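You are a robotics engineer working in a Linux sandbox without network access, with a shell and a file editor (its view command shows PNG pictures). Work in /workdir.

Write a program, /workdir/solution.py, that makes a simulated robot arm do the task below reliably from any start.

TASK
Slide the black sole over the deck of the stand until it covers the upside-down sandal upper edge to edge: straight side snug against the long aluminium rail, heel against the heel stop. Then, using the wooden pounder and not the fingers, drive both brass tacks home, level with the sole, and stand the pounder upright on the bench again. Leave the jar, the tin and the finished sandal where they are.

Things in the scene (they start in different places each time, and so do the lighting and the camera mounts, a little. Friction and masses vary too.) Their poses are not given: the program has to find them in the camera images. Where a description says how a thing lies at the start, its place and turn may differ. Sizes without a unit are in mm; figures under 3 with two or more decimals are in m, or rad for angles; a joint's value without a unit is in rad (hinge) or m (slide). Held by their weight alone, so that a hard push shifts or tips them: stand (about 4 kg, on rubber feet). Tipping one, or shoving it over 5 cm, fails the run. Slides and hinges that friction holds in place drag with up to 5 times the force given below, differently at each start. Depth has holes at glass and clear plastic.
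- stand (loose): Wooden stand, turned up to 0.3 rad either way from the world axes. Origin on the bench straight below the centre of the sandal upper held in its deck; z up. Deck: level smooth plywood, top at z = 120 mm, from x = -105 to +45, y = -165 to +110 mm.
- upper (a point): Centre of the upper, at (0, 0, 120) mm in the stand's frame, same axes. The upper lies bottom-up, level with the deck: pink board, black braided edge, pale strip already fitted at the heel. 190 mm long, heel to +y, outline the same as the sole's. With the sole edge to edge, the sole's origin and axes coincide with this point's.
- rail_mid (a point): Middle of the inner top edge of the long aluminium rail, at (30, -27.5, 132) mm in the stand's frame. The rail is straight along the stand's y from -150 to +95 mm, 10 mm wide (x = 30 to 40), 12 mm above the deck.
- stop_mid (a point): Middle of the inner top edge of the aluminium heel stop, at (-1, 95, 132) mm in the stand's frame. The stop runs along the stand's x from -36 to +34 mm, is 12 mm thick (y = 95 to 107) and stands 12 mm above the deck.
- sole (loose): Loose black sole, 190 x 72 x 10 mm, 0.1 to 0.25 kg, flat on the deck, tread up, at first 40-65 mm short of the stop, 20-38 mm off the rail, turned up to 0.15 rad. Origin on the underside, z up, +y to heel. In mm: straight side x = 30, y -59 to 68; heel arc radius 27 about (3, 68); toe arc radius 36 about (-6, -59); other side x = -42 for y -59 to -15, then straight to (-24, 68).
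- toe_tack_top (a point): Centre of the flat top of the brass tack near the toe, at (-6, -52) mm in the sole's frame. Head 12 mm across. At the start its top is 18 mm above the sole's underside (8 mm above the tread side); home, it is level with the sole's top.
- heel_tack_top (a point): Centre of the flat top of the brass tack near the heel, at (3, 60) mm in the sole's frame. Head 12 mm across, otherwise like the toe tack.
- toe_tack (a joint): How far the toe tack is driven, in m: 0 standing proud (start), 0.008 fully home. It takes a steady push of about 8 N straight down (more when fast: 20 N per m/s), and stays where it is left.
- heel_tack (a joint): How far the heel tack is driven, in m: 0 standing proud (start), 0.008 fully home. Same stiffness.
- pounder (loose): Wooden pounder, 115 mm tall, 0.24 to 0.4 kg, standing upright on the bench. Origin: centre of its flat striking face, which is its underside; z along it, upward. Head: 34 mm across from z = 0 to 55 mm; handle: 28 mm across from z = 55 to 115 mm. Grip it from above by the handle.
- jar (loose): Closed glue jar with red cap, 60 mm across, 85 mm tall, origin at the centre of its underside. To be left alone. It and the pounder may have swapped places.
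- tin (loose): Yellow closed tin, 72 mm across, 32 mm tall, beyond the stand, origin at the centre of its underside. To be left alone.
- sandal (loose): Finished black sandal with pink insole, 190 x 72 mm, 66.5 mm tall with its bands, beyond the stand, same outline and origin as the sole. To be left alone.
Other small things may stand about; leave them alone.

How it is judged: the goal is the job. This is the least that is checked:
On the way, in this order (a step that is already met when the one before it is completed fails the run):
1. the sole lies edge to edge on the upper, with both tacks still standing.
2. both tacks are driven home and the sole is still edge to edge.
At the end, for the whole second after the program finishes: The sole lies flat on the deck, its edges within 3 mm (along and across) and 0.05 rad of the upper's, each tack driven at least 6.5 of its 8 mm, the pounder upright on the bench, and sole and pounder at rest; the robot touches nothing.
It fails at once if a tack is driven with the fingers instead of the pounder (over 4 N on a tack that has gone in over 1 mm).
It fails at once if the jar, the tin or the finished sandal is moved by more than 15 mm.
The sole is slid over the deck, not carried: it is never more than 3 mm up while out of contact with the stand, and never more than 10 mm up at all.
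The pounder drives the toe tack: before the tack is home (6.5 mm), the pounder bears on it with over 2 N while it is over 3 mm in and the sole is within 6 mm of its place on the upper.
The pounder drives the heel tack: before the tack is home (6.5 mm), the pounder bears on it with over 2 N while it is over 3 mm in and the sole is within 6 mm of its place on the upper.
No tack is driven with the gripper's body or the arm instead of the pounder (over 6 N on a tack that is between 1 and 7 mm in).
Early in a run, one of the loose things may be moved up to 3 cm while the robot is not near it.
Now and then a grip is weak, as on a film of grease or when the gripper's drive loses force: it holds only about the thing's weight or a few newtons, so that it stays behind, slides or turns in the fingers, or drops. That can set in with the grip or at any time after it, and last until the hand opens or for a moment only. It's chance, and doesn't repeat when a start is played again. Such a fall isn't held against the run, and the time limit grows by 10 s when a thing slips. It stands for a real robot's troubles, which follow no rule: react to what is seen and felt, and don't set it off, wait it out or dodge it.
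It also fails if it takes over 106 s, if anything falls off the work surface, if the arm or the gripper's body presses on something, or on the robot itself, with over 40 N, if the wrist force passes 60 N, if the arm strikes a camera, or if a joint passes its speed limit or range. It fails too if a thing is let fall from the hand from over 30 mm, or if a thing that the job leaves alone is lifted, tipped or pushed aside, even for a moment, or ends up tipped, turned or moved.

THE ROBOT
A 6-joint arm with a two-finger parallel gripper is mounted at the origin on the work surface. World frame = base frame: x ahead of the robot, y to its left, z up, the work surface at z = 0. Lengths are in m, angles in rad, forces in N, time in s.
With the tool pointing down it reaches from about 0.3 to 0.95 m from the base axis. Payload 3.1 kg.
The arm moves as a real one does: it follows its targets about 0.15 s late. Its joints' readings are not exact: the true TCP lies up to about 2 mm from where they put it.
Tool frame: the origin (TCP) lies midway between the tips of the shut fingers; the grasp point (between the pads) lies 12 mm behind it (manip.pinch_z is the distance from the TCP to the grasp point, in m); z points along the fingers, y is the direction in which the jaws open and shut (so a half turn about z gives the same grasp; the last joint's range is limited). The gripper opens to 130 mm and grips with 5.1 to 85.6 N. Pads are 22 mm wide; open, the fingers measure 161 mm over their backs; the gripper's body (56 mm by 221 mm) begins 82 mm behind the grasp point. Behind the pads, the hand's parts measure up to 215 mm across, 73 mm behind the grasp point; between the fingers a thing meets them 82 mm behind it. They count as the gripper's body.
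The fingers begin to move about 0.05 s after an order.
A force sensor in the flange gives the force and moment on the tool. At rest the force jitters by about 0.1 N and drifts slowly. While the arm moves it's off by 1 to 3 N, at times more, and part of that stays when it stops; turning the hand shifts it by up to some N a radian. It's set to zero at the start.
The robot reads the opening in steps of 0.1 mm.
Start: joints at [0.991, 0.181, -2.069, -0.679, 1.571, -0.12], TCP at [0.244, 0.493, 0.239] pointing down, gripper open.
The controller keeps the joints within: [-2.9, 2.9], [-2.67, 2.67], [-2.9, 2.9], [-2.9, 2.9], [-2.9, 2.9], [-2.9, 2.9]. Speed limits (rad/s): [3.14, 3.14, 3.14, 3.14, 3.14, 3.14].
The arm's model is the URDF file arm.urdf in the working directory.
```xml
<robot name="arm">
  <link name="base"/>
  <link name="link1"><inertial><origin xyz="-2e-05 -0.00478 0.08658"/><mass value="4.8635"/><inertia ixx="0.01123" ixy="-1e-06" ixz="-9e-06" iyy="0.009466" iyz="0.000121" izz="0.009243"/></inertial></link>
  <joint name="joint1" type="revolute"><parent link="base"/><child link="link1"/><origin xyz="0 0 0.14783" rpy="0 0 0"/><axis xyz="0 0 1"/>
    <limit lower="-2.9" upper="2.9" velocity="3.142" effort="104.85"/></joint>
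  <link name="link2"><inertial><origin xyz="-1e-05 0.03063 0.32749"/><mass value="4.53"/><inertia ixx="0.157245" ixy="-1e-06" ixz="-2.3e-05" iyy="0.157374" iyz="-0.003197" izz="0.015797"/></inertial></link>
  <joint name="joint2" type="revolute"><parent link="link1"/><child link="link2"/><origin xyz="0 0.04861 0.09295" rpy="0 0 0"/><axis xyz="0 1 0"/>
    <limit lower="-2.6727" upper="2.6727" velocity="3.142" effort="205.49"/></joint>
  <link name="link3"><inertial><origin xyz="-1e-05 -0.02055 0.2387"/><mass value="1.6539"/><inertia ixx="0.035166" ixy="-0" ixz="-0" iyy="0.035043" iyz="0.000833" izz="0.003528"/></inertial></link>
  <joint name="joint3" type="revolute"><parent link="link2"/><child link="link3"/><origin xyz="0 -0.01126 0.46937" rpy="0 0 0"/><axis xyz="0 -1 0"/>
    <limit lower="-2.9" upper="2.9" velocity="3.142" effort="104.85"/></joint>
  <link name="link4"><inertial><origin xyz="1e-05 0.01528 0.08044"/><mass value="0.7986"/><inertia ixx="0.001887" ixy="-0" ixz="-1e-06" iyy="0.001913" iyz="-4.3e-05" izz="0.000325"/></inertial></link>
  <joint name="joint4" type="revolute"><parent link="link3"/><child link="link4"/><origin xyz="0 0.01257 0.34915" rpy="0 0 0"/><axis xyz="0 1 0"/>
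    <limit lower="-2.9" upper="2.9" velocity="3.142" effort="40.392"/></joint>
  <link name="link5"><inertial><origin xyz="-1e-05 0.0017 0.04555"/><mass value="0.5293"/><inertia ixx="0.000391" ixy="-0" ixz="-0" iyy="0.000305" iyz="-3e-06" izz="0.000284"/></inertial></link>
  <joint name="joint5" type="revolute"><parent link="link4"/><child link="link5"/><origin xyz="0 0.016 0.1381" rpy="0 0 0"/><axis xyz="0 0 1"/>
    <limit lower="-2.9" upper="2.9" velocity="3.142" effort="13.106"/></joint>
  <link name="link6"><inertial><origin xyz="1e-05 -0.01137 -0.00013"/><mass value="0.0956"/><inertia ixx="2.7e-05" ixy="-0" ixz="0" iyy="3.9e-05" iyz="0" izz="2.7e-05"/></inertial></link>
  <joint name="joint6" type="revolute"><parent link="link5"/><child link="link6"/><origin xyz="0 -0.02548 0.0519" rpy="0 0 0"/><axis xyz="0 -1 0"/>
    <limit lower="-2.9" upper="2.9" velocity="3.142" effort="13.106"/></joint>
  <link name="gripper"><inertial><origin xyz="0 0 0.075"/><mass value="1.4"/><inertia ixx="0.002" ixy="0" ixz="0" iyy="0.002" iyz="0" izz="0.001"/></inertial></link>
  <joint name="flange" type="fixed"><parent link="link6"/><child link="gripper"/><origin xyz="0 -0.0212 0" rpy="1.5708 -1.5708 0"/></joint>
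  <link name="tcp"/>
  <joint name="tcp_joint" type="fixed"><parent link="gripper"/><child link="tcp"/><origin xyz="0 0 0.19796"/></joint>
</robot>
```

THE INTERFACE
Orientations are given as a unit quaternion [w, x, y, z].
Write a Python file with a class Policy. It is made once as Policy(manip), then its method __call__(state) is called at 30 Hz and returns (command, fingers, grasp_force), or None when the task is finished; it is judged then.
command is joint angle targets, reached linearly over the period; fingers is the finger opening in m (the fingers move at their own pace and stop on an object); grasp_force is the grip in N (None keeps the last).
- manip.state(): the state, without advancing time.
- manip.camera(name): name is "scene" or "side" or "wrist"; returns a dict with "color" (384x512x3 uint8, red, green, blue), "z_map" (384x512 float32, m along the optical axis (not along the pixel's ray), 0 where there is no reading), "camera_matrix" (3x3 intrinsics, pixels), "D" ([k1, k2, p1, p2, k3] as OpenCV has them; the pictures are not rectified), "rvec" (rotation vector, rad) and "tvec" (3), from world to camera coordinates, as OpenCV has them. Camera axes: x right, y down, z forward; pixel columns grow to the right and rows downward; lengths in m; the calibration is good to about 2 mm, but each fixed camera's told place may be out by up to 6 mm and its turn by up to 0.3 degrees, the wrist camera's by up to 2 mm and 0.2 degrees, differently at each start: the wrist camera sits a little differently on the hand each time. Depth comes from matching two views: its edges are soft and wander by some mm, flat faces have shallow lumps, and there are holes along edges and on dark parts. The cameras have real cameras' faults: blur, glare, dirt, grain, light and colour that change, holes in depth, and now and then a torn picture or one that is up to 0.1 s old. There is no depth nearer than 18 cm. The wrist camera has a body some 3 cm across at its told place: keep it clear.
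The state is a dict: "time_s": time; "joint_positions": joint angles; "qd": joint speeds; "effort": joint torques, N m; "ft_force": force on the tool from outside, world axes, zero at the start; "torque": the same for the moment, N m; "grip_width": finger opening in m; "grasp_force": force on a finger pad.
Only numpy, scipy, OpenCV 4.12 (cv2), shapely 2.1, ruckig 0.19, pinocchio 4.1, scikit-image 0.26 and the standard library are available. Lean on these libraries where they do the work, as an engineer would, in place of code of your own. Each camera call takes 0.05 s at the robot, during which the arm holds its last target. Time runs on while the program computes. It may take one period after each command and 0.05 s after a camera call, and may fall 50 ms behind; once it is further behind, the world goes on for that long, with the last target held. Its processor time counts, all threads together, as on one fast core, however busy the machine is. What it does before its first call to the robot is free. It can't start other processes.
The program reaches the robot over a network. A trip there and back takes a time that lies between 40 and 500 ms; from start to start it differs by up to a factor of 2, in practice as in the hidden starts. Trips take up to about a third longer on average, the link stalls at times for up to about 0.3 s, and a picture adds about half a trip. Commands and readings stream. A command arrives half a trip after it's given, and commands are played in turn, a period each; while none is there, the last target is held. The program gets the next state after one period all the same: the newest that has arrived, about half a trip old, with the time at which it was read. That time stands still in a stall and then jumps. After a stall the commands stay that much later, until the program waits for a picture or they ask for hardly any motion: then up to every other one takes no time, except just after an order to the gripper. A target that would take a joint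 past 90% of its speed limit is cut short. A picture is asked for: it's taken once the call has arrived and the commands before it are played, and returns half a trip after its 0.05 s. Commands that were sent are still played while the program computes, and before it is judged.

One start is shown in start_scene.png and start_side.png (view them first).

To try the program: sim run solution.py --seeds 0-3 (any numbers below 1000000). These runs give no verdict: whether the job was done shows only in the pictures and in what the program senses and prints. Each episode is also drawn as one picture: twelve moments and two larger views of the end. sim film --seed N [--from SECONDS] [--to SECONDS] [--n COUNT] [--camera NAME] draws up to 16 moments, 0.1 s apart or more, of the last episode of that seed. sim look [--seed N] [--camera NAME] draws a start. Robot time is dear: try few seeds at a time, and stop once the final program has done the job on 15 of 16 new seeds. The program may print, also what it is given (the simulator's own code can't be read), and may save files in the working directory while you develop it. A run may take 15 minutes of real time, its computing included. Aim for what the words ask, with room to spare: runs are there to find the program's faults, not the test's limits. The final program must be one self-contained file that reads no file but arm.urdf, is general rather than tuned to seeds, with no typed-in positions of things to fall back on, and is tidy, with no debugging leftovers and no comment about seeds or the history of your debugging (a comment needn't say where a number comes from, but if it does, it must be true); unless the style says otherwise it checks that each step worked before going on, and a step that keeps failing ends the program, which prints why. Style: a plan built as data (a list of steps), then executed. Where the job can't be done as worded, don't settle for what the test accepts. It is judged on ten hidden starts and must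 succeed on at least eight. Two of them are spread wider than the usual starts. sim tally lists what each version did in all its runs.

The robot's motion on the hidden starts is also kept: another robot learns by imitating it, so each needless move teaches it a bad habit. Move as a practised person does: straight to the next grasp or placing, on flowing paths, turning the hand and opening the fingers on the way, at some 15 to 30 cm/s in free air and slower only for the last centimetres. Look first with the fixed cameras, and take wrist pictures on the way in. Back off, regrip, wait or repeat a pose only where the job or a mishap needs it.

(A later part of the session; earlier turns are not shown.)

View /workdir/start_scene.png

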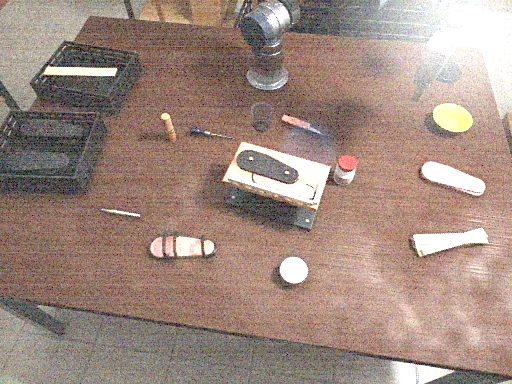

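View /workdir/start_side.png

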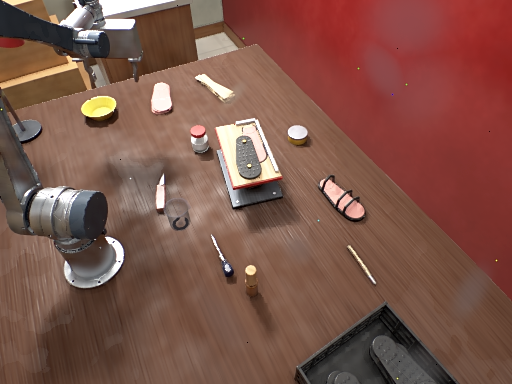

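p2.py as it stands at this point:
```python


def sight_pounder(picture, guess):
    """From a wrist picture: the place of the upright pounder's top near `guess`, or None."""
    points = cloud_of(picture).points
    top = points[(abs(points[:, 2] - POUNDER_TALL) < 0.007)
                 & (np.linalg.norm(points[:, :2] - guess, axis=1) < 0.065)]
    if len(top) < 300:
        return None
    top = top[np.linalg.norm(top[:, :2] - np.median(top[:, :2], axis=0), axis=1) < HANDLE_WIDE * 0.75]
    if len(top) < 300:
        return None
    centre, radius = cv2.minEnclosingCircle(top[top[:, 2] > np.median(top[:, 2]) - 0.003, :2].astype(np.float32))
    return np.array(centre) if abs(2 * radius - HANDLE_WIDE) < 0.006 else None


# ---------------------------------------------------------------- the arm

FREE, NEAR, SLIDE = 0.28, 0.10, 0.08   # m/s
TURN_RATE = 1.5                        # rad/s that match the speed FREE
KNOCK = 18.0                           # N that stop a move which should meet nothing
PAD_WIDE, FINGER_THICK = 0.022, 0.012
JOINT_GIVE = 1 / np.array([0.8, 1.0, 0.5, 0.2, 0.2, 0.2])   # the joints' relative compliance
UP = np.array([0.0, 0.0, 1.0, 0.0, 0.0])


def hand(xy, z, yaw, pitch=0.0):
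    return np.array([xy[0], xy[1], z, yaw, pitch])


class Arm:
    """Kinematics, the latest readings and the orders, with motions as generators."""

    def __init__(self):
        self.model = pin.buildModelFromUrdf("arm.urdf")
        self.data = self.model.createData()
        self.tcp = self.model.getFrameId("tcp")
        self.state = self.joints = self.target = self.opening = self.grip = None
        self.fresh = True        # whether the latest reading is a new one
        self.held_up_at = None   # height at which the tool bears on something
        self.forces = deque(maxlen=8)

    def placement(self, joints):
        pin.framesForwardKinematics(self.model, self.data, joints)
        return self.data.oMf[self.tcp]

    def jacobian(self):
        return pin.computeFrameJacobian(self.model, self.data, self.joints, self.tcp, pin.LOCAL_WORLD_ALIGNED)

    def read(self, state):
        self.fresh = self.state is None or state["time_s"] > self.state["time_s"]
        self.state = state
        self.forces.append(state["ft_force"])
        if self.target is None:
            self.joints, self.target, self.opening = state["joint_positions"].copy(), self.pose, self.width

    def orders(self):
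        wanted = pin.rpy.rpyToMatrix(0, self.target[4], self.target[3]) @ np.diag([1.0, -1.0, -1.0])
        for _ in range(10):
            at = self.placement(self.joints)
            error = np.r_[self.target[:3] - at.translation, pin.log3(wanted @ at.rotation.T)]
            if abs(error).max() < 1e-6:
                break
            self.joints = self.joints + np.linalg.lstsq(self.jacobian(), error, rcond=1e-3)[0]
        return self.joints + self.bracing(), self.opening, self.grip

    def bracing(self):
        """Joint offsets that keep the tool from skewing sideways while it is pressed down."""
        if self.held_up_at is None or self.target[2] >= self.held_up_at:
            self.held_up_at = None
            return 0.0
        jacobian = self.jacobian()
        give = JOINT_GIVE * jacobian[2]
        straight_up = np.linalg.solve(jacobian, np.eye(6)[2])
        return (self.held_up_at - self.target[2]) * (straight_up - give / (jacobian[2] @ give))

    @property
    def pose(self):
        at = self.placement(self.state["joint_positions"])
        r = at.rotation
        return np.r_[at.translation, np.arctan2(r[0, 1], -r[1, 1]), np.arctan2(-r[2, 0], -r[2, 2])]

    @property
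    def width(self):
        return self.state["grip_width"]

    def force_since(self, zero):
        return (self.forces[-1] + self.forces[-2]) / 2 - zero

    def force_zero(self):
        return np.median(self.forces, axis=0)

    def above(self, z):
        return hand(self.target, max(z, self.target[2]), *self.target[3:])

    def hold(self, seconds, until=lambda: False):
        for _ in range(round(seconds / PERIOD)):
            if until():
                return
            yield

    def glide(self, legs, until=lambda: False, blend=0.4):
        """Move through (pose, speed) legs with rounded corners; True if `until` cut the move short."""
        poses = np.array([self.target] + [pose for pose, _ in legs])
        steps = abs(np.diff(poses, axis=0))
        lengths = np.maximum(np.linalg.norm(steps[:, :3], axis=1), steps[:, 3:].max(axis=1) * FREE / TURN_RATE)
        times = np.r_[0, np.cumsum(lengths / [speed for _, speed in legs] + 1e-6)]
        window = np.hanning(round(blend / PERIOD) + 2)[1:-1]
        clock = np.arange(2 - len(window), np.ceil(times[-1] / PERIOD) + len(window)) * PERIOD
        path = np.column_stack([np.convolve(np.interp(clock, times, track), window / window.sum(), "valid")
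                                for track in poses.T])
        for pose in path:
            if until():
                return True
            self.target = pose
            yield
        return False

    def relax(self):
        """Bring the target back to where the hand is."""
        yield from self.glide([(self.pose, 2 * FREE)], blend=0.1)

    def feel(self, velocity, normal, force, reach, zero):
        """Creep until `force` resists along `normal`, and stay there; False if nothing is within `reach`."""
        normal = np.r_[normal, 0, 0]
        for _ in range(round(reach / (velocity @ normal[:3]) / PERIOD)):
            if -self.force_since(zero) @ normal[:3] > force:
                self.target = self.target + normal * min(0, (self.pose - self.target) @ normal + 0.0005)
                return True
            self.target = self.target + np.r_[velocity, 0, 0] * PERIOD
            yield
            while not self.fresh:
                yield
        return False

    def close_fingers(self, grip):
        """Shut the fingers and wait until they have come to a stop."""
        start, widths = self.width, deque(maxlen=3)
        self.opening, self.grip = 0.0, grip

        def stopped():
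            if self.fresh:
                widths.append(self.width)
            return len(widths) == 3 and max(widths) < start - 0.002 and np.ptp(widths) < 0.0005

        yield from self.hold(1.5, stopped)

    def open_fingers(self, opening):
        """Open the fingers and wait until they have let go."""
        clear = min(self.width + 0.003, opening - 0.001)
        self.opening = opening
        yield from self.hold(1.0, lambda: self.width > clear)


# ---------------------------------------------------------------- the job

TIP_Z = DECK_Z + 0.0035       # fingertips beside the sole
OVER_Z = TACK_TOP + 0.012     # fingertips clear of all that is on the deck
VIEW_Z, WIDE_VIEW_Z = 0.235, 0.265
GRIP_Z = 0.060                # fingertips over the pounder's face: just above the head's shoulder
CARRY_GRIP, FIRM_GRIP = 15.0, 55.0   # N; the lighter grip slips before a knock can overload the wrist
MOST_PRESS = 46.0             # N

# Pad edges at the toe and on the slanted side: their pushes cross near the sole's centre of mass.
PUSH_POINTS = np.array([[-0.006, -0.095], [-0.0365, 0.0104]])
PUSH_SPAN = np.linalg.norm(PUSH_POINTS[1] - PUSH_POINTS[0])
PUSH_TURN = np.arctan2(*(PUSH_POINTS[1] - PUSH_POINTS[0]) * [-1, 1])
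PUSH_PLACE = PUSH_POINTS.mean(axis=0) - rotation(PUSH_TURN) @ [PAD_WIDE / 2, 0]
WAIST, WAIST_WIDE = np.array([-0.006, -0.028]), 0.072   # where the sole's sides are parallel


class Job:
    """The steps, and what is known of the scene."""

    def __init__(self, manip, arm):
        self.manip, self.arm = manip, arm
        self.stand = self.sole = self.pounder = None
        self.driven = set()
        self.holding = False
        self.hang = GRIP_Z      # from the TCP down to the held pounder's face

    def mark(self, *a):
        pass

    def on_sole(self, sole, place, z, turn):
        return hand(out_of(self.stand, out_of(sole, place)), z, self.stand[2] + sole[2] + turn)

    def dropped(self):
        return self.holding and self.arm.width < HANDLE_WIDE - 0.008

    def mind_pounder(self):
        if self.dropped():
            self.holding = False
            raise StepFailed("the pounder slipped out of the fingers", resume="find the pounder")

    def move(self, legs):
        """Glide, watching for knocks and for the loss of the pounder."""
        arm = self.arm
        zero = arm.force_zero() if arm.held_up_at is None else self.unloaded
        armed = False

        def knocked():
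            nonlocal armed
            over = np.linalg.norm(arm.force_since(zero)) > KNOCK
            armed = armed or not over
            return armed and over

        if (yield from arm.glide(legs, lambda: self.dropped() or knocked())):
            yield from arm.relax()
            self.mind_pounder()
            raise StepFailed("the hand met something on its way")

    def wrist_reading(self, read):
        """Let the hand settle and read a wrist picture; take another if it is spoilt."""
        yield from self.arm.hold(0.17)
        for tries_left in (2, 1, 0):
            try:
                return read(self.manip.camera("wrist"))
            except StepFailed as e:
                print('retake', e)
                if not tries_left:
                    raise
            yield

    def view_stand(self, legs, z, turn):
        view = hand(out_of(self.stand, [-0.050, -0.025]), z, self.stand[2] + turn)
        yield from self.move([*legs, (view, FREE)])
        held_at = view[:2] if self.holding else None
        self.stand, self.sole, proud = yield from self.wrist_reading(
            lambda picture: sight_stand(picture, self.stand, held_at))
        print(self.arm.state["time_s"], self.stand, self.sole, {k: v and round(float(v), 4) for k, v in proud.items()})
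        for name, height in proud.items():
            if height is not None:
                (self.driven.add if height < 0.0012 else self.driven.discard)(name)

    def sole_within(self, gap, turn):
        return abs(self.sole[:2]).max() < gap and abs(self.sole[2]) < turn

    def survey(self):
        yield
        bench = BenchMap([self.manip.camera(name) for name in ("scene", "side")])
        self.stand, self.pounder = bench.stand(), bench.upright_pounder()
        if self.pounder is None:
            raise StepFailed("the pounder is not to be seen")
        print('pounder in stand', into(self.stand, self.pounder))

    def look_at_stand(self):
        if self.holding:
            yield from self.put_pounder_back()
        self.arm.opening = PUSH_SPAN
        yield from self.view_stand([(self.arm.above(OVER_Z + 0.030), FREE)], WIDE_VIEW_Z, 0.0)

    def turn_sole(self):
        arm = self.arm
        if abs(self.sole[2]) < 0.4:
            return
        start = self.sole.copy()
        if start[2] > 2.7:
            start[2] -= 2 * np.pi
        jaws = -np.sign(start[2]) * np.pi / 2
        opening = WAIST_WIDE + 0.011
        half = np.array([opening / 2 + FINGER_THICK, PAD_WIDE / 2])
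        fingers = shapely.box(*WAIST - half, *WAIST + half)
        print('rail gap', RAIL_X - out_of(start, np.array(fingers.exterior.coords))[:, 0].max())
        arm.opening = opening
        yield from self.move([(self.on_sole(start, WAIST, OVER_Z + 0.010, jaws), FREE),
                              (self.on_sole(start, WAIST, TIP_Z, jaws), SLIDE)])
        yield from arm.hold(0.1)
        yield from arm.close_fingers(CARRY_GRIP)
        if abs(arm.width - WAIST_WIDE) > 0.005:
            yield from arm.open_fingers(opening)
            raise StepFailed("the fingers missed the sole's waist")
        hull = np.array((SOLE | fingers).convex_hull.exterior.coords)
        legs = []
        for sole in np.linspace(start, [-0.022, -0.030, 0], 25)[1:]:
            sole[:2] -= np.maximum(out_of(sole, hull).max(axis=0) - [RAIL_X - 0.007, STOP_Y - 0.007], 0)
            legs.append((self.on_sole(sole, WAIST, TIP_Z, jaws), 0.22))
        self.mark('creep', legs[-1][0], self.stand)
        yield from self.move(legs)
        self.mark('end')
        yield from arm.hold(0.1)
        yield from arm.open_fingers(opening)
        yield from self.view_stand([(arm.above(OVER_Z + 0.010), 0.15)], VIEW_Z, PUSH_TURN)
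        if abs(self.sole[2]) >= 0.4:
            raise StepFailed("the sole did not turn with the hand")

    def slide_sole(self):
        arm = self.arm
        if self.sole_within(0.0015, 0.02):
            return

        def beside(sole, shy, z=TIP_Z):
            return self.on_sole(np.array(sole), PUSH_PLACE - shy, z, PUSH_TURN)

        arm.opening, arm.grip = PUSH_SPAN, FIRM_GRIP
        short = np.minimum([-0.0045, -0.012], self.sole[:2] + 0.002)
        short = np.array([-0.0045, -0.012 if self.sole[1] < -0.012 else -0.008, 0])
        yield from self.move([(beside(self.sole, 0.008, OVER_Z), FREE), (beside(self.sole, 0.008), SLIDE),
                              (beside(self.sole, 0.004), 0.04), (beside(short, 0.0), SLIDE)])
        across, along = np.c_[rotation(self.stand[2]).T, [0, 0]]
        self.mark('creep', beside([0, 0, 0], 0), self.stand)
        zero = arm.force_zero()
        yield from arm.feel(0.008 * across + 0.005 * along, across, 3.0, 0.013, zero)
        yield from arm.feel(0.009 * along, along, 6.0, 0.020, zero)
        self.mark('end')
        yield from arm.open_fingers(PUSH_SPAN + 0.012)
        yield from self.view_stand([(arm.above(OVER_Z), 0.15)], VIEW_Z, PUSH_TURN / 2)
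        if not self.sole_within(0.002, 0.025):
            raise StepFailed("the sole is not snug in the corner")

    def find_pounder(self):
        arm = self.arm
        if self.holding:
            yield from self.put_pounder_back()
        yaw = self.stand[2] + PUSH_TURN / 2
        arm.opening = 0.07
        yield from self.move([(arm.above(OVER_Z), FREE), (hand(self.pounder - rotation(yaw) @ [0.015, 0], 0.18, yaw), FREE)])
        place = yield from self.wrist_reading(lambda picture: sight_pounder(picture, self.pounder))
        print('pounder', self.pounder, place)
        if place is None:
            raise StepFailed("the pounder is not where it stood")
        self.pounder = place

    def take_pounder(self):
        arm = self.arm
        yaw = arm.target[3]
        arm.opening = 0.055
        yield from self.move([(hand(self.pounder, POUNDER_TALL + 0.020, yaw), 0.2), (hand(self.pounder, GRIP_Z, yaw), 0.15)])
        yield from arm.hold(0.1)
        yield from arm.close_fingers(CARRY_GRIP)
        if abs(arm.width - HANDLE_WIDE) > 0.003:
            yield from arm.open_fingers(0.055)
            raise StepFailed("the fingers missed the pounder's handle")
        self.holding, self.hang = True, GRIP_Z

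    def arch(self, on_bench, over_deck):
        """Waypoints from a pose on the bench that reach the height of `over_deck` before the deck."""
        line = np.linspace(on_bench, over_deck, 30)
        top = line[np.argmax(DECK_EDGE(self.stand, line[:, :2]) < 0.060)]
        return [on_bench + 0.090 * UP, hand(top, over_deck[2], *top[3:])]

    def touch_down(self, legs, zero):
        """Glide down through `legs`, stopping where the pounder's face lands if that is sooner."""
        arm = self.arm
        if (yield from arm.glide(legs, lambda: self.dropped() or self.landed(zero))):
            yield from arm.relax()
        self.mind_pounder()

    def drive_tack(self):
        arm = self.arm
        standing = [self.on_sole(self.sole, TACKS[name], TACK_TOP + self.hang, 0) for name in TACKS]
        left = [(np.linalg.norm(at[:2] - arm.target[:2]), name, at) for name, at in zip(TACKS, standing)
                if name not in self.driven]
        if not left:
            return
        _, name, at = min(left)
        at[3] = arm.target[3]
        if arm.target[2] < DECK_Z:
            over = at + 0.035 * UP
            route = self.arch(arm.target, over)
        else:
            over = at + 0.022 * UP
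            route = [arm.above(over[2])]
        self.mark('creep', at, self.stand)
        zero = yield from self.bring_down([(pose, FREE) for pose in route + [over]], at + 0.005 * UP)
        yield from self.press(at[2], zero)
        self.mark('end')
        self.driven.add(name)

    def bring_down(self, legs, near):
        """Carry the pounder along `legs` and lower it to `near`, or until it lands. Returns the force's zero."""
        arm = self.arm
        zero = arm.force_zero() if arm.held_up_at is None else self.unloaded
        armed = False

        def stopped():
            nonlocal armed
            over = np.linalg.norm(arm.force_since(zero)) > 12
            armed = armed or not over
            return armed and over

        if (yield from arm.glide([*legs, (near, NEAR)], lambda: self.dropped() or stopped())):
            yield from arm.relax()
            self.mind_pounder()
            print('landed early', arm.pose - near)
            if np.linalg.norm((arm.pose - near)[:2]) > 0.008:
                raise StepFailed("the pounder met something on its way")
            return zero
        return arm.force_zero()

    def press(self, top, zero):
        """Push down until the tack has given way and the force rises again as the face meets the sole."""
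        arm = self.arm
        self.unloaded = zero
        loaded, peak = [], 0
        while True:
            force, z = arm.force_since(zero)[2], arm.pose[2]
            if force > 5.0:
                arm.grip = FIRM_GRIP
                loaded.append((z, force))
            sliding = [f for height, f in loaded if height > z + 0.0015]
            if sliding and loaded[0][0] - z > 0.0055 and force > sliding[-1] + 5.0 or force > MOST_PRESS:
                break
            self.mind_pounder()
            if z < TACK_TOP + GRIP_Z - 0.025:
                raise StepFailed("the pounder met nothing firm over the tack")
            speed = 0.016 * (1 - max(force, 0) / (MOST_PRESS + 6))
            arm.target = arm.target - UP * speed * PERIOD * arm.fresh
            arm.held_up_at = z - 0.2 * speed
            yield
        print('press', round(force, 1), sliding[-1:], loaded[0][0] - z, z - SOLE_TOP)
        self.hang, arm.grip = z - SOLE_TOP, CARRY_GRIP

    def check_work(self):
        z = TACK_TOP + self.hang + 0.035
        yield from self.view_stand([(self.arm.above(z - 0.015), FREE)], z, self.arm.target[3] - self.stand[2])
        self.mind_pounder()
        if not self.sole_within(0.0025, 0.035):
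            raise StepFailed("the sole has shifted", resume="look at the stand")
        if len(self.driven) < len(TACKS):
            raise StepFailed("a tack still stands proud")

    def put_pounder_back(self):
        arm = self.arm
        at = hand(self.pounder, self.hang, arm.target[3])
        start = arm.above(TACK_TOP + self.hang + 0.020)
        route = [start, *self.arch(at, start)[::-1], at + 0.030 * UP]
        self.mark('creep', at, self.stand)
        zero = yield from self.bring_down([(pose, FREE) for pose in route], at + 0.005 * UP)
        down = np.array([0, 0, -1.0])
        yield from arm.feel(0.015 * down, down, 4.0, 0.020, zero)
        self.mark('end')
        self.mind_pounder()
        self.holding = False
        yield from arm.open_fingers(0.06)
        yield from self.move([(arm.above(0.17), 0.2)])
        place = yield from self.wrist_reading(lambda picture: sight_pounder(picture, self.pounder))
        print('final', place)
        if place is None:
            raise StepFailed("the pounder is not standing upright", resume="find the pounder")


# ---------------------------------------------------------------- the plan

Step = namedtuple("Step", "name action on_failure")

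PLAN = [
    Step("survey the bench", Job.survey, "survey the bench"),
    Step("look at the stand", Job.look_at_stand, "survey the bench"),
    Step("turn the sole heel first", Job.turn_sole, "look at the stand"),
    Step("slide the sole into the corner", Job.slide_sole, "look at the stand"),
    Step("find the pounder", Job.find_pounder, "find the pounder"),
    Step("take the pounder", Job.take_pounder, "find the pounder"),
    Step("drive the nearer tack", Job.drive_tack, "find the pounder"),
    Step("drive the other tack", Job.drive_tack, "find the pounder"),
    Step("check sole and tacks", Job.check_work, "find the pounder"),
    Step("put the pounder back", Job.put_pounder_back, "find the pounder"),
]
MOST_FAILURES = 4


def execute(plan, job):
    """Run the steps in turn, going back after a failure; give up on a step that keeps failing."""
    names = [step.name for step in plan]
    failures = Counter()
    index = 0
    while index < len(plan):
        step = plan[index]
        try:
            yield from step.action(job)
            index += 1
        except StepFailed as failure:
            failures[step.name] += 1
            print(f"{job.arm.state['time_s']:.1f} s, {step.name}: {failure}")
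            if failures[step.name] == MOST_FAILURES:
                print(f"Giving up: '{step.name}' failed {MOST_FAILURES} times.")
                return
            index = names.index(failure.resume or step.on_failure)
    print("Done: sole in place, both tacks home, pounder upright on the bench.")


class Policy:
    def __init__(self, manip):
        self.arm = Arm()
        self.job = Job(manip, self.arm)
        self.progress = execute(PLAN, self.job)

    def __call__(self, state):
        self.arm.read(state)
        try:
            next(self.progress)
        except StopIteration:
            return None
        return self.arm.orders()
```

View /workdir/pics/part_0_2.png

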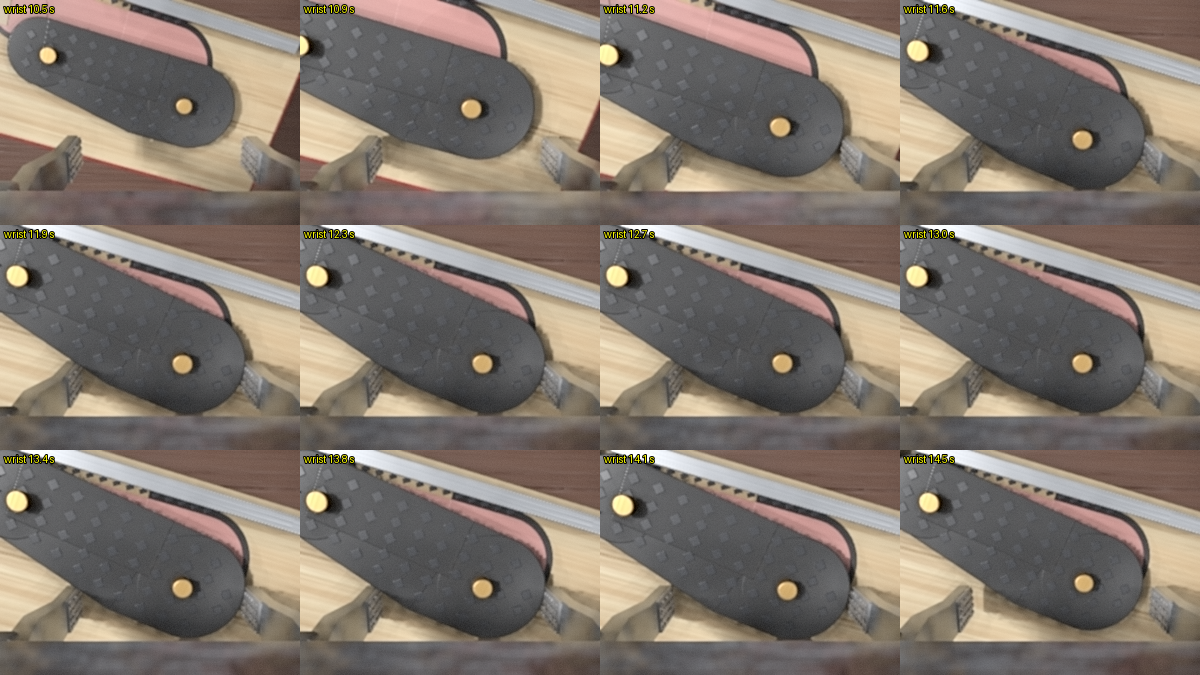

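```bash
cd /workdir; python3 - <<'E'
s=open('p2.py').read()
def rep(a,b):
    global s
    assert s.count(a)==1,(a,s.count(a)); s=s.replace(a,b)
def cut(a,b,new):
    global s
    i=s.index(a);j=s.index(b,i);s=s[:i]+new+s[j:]
rep('''# Pad edges at the toe and on the slanted side: their pushes cross near the sole's centre of mass.
PUSH_POINTS = np.array([[-0.006, -0.095], [-0.0365, 0.0104]])''','''# Two pad edges cradle the sole, on the outer side of the toe and on the slanted side.
# Either, pushing alone, turns the sole towards the other.
PUSH_POINTS = np.array([[-0.0212, -0.0916], [-0.0365, 0.0104]])''')
rep("KNOCK = 18.0                           # N that stop a move which should meet nothing","KNOCK, LANDING = 22.0, 9.0             # N, in all and upward, that stop a move")
cut("    def move(self, legs):","    def wrist_reading",'''    def move(self, legs, may_land=False):
        """Glide, watching for knocks and for the loss of the pounder; True if it ends by landing on something."""
        arm = self.arm
        settled = arm.state["time_s"] + 0.6    # until then the readings may still show the last contact

        def blocked():
            force = arm.force_since(0)
            return arm.state["time_s"] > settled and (np.linalg.norm(force) > KNOCK or may_land and force[2] > LANDING)

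        if not (yield from arm.glide(legs, lambda: self.dropped() or blocked())):
            return False
        yield from arm.brake() if self.dropped() else arm.relax()
        self.mind_pounder()
        if not may_land or np.linalg.norm(arm.target[:2] - legs[-1][0][:2]) > 0.008:
            raise StepFailed("the hand met something on its way")
        return True

''')
rep('''    def relax(self):''','''    def brake(self):
        """Come to a soft stop from the present speed."""
        for share in np.linspace(0.8, 0.2, 4):
            self.target = self.target + share * self.stride
            yield

    def relax(self):''')
rep('''            self.target = pose
            yield''','''            self.target, self.stride = pose, pose - self.target
            yield''')
rep("        self.forces = deque","        self.stride = 0.0        # the target's latest step in a glide\n        self.forces = deque")
cut("    def touch_down","    def drive_tack","")
cut("    def bring_down","    def press",'''    def bring_down(self, legs, near):
        """Carry the pounder along `legs` and lower it to `near`, or until it lands. Returns the force's zero."""
        landed = yield from self.move([*legs, (near, NEAR)], may_land=True)
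        if landed:
            print('landed early', self.arm.pose - near)
        return np.array([0.0, 0.0, -3.0]) if landed else self.arm.force_zero()

''')
rep("        self.unloaded = zero\n","")
rep('''            route = self.arch(arm.target, over)
''','''            route = [(pose, FREE) for pose in self.arch(arm.target, over)]
''')
rep("route = [arm.above(over[2])]","route = [(arm.above(over[2]), LIFT)]")
rep("[(pose, FREE) for pose in route + [over]]","[*route, (over, FREE)]")
rep("FREE, NEAR, SLIDE = 0.28, 0.10, 0.08   # m/s","FREE, LIFT, NEAR, SLIDE = 0.28, 0.15, 0.10, 0.08   # m/s")
rep("self.arm.above(z - 0.015), FREE","self.arm.above(z - 0.015), LIFT")
rep('''        short = np.minimum([-0.0045, -0.012], self.sole[:2] + 0.002)
        short = np.array([-0.0045, -0.012 if self.sole[1] < -0.012 else -0.008, 0])
        yield from self.move([(beside(self.sole, 0.008, OVER_Z), FREE), (beside(self.sole, 0.008), SLIDE),
                              (beside(self.sole, 0.004), 0.04), (beside(short, 0.0), SLIDE)])
''','''        shy = np.array([0.009, 0.005])
        yield from self.move([(beside(self.sole, shy, OVER_Z), FREE), (beside(self.sole, shy), SLIDE),
                              (beside(self.sole, shy / 4), SLIDE / 2), (beside([-0.005, -0.011, 0], 0), SLIDE)])
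''')
rep('''        hull = np''','''        tip_z = arm.pose[2]
        hull = np''')
rep("legs.append((self.on_sole(sole, WAIST, TIP_Z, jaws), 0.22))","legs.append((self.on_sole(sole, WAIST, tip_z, jaws), 0.22))")
rep("VIEW_Z, PUSH_TURN / 2)","VIEW_Z, PUSH_TURN)")
rep("yaw = self.stand[2] + PUSH_TURN / 2","yaw = self.stand[2] + PUSH_TURN")
open('p2.py','w').write(s)
E
cat p1.py p2.py wrap.py > dev.py; sim run dev.py --seeds 2,24,27,38,46,100-104 | grep -v drawn
```

```text
seed 2: ran (33.06 s)
  peaks (forces smoothed over 0.04 s; joint_speed as a share of its limit): {'wrist_N': 28.96, 'joint_speed': 0.51}
  printed:
    pounder in stand [ 0.1315 -0.3651]
    2.5 [ 0.4988  0.1056 -0.2348] [-0.0367 -0.0314 -2.8317] {'toe': 0.0081, 'heel': 0.0079}
    rail gap 0.015250746867683705
    9.6 [ 0.4989  0.1053 -0.2355] [-0.0277 -0.0299 -0.012 ] {'toe': 0.0076, 'heel': 0.0077}
    15.1083 [ 0.4988  0.105  -0.236 ] [-0.0001  0.0004 -0.0025] {'toe': 0.0078, 'heel': 0.0081}
    pounder [ 0.538 -0.274] [ 0.5478 -0.2718]
    press 18.8 [np.float64(12.166645940623567)] 0.007983862132516312 0.060204293510095125
    press 15.5 [np.float64(9.912466083451383)] 0.007878066565403297 0.05999101093141221
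    26.8917 [ 0.4988  0.1053 -0.2364] [-0.0002  0.0002 -0.0025] {'toe': 0.0, 'heel': 0.0003}
    final [ 0.5456 -0.2736]
    Done: sole in place, both tacks home, pounder upright on the bench.
    log data/run_23907560.pkl
seed 24: ran (44.94 s)
  peaks (forces smoothed over 0.04 s; joint_speed as a share of its limit): {'wrist_N': 26.71, 'joint_speed': 0.5}
  printed:
    pounder in stand [-0.112  -0.4373]
    3.1917 [0.6763 0.0475 0.0162] [-0.0437 -0.0492 -3.1134] {'toe': 0.0081, 'heel': 0.0077}
    rail gap 0.014666398873959471
    10.85 [0.676  0.0477 0.0164] [-0.0232 -0.0217 -0.01  ] {'toe': 0.0081, 'heel': 0.0077}
    15.9917 [0.6762 0.0475 0.0167] [-0.0003 -0.0002 -0.0016] {'toe': 0.008, 'heel': 0.0078}
    pounder [ 0.57  -0.394] [ 0.5588 -0.4171]
    press 17.0 [np.float64(11.709163231250729)] 0.008018419495952833 0.06047799579830612
    25.3 s, drive the other tack: the hand met something on its way
    final [ 0.5609 -0.4179]
    pounder [ 0.5588 -0.4171] [ 0.5608 -0.4174]
    press 17.0 [np.float64(11.868337352809117)] 0.008007807910596215 0.06043370648661134
    38.6 [0.6761 0.0474 0.0158] [-0.0003 -0.0002 -0.0022] {'toe': 0.0001, 'heel': -0.0001}
    final [ 0.5614 -0.4174]
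    Done: sole in place, both tacks home, pounder upright on the bench.
    log data/run_23919225.pkl
seed 27: ran (39.32 s)
  peaks (forces smoothed over 0.04 s; joint_speed as a share of its limit): {'wrist_N': 24.36, 'joint_speed': 0.5}
  printed:
    pounder in stand [-0.263   0.3359]
    3.1833 [ 0.578  -0.0229 -0.0934] [-0.0457 -0.0335 -3.1286] {'toe': 0.0078, 'heel': 0.0073}
    rail gap 0.016393162801132316
    11.0167 [ 0.5782 -0.0229 -0.0932] [-0.0257 -0.0322 -0.0183] {'toe': 0.008, 'heel': 0.0077}
    15.725 [ 0.5784 -0.0231 -0.0946] [-0.     -0.0025 -0.0004] {'toe': 0.0077, 'heel': 0.0075}
    15.7 s, slide the sole into the corner: the sole is not snug in the corner
    16.675 [ 0.578  -0.0233 -0.0924] [-0.0004 -0.0025  0.0015] {'toe': 0.0079, 'heel': 0.0076}
    20.9917 [ 0.5783 -0.023  -0.0941] [-0.     -0.0002  0.0002] {'toe': 0.0076, 'heel': 0.0077}
    pounder [0.35  0.338] [0.3585 0.3114]
    press 18.4 [np.float64(12.260245742991643)] 0.00803298003769004 0.060585160758699685
    press 17.2 [np.float64(12.012073263207444)] 0.007933582407857631 0.06008260812390229
    32.85 [ 0.5783 -0.0231 -0.0946] [-0.0001  0.0003 -0.0003] {'toe': 0.0002, 'heel': 0.0003}
    final [0.3546 0.3113]
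    Done: sole in place, both tacks home, pounder upright on the bench.
    log data/run_23921255.pkl
seed 38: ran (35.54 s)
  peaks (forces smoothed over 0.04 s; joint_speed as a share of its limit): {'wrist_N': 25.18, 'joint_speed': 0.5}
  printed:
    pounder in stand [-0.2262  0.2901]
    3.5333 [ 0.6484 -0.0453  0.0917] [-0.0409 -0.0384 -3.0395] {'toe': 0.0079, 'heel': 0.0076}
    rail gap 0.01340359604296399
    11.325 [ 0.6484 -0.0453  0.0901] [-0.0257 -0.0274 -0.0001] {'toe': 0.0077, 'heel': 0.0077}
    17.3667 [ 0.6485 -0.0456  0.0888] [-0.0001  0.0002 -0.0002] {'toe': 0.0078, 'heel': 0.0078}
    pounder [0.398 0.222] [0.4281 0.2102]
    press 17.3 [np.float64(11.874032431801506)] 0.008101491426737578 0.06058790086769933
    press 18.2 [np.float64(11.498621827570648)] 0.008017150643888526 0.06014796499444294
    29.2417 [ 0.6486 -0.0457  0.0898] [-0.0001  0.0003 -0.0007] {'toe': 0.0004, 'heel': 0.0001}
    final [0.4235 0.2094]
    Done: sole in place, both tacks home, pounder upright on the bench.
    log data/run_23910396.pkl
seed 46: ran (40.13 s)
  peaks (forces smoothed over 0.04 s; joint_speed as a share of its limit): {'wrist_N': 24.95, 'joint_speed': 0.5}
  printed:
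    pounder in stand [-0.0886 -0.4322]
    3.0917 [0.6424 0.0924 0.0849] [-0.036  -0.0445 -2.9255] {'toe': 0.008, 'heel': 0.0081}
    rail gap 0.011562009340640202
    10.55 [0.6421 0.0927 0.0863] [-0.0233 -0.0248 -0.0074] {'toe': 0.0078, 'heel': 0.0079}
    14.9917 [0.6422 0.0924 0.0861] [-0.0003 -0.0025  0.0016] {'toe': 0.0079, 'heel': 0.0077}
    15.0 s, slide the sole into the corner: the sole is not snug in the corner
    15.9583 [0.6423 0.0924 0.0861] [-0.0004 -0.0032 -0.0016] {'toe': 0.0075, 'heel': 0.0077}
    21.275 [0.6422 0.0924 0.0853] [-0.0003 -0.0001 -0.    ] {'toe': 0.0079, 'heel': 0.0078}
    pounder [ 0.586 -0.342] [ 0.5773 -0.3308]
    press 18.7 [np.float64(12.081744057854579)] 0.008057301724893023 0.060327544577417846
    press 17.1 [np.float64(11.566707363730062)] 0.008071078758021571 0.05991584950592177
    33.7 [0.6422 0.0925 0.0874] [-0.0001 -0.0003 -0.0014] {'toe': 0.0001, 'heel': -0.0001}
    final [ 0.5763 -0.3327]
    Done: sole in place, both tacks home, pounder upright on the bench.
    log data/run_23975996.pkl
seed 100: ran (34.13 s)
  peaks (forces smoothed over 0.04 s; joint_speed as a share of its limit): {'wrist_N': 23.82, 'joint_speed': 0.25}
  printed:
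    pounder in stand [-0.0319 -0.3944]
    3.4417 [ 0.6294 -0.0623 -0.2656] [-0.0209 -0.0505  0.1199] {'toe': 0.0077, 'heel': 0.0078}
    9.425 [ 0.6293 -0.0625 -0.2635] [-0.0029 -0.0002  0.0486] {'toe': 0.0081, 'heel': 0.0078}
    9.4 s, slide the sole into the corner: the sole is not snug in the corner
    10.3917 [ 0.6293 -0.0625 -0.265 ] [-0.003   0.0005  0.0434] {'toe': 0.0076, 'heel': 0.0077}
    15.9583 [ 0.6293 -0.0626 -0.2646] [-0.0003 -0.0001 -0.0038] {'toe': 0.0078, 'heel': 0.0077}
    pounder [ 0.498 -0.434] [ 0.5064 -0.4183]
    press 18.9 [np.float64(11.75653181611802)] 0.00803920066638289 0.0603227133264351
    press 13.1 [np.float64(8.018829020819704)] 0.007957229136466154 0.060160721329206024
    27.8083 [ 0.6293 -0.0625 -0.2647] [-0.0002  0.0001 -0.0017] {'toe': 0.0004, 'heel': 0.0002}
    final [ 0.5057 -0.4197]
    Done: sole in place, both tacks home, pounder upright on the bench.
    log data/run_23965684.pkl
seed 101: ran (34.8 s, 0.06 s of it while the program computed)
  peaks (forces smoothed over 0.04 s; joint_speed as a share of its limit): {'wrist_N': 25.19, 'joint_speed': 0.5}
  printed:
    pounder in stand [-0.0427 -0.414 ]
    3.0917 [0.5432 0.035  0.0681] [-0.049  -0.056  -3.0066] {'toe': 0.0077, 'heel': 0.0074}
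    rail gap 0.022295015260481298
    10.8583 [0.5435 0.0347 0.0679] [-0.0262 -0.0298 -0.007 ] {'toe': 0.0077, 'heel': 0.0077}
    16.3833 [0.5435 0.0345 0.0682] [-0.0003 -0.0007  0.001 ] {'toe': 0.0079, 'heel': 0.0078}
    pounder [ 0.522 -0.382] [ 0.4959 -0.3782]
    press 17.3 [np.float64(11.736161724994412)] 0.008042812110308661 0.06019975734050631
    press 14.3 [np.float64(8.594732106569802)] 0.007979715613097127 0.05985661343520571
    28.2167 [0.5436 0.0343 0.068 ] [-0.0004 -0.0002 -0.0041] {'toe': 0.0002, 'heel': 0.0001}
    final [ 0.4962 -0.3815]
    Done: sole in place, both tacks home, pounder upright on the bench.
    log data/run_23973349.pkl
seed 102: ran (26.0 s)
  peaks (forces smoothed over 0.04 s; joint_speed as a share of its limit): {'wrist_N': 26.32, 'joint_speed': 0.27}
  printed:
    pounder in stand [-0.0915  0.1907]
    2.7833 [ 0.5768  0.151  -0.1086] [-0.026  -0.0535  0.0148] {'toe': 0.0079, 'heel': 0.0078}
    8.8417 [ 0.5767  0.1509 -0.1076] [-0.0007  0.0001  0.0129] {'toe': 0.0076, 'heel': 0.0078}
    pounder [0.502 0.346] [0.4829 0.3463]
    press 17.5 [np.float64(12.088013626665916)] 0.008138635629590246 0.060417879751992226
    press 18.7 [np.float64(12.817846093886706)] 0.008020519646452062 0.05951609403395211
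    19.9083 [ 0.5768  0.1509 -0.1097] [-0.0009  0.0003  0.0127] {'toe': 0.0005, 'heel': 0.0001}
    final [0.483  0.3485]
    Done: sole in place, both tacks home, pounder upright on the bench.
    log data/run_23966772.pkl
seed 103: ran (39.06 s, 0.07 s of it while the program computed)
  peaks (forces smoothed over 0.04 s; joint_speed as a share of its limit): {'wrist_N': 26.87, 'joint_speed': 0.26}
  printed:
    pounder in stand [-0.0629  0.4003]
    3.475 [ 0.6015 -0.0341  0.2261] [-0.048  -0.0502  0.1392] {'toe': 0.0078, 'heel': 0.0077}
    10.375 [ 0.6016 -0.0344  0.2273] [-0.0016 -0.0003  0.0203] {'toe': 0.0079, 'heel': 0.0078}
    pounder [0.45  0.346] [0.4411 0.3348]
    press 17.4 [np.float64(12.099015723741196)] 0.00802740049332068 0.060579181996027076
    19.7 s, drive the other tack: the hand met something on its way
    final [0.4431 0.336 ]
    pounder [0.4411 0.3348] [0.4429 0.3362]
    press 18.8 [np.float64(11.861615181048561)] 0.007992204279766019 0.06045308886475437
    32.4583 [ 0.6017 -0.0344  0.2282] [-0.0016 -0.0003  0.0235] {'toe': -0.0, 'heel': 0.0001}
    final [0.4445 0.3372]
    Done: sole in place, both tacks home, pounder upright on the bench.
    log data/run_24025232.pkl
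seed 104: ran (26.82 s, 0.06 s of it while the program computed)
  peaks (forces smoothed over 0.04 s; joint_speed as a share of its limit): {'wrist_N': 26.3, 'joint_speed': 0.29}
  printed:
    pounder in stand [-0.0048 -0.3264]
    2.825 [ 0.5513  0.0932 -0.2129] [-0.0316 -0.047  -0.0276] {'toe': 0.0078, 'heel': 0.0078}
    8.7583 [ 0.5511  0.093  -0.2117] [-0.0007 -0.0001  0.0095] {'toe': 0.0081, 'heel': 0.0079}
    pounder [ 0.474 -0.218] [ 0.454 -0.235]
    press 17.1 [np.float64(11.62931145428644)] 0.00800890246466382 0.060437003118553545
    press 17.3 [np.float64(11.949268473142615)] 0.0079872432581711 0.060177215238050474
    20.2917 [ 0.5512  0.0929 -0.2136] [-0.0006 -0.0001  0.0103] {'toe': 0.0006, 'heel': -0.0001}
    final [ 0.4532 -0.2364]
    Done: sole in place, both tacks home, pounder upright on the bench.
    log data/run_24009268.pkl
10 run
```

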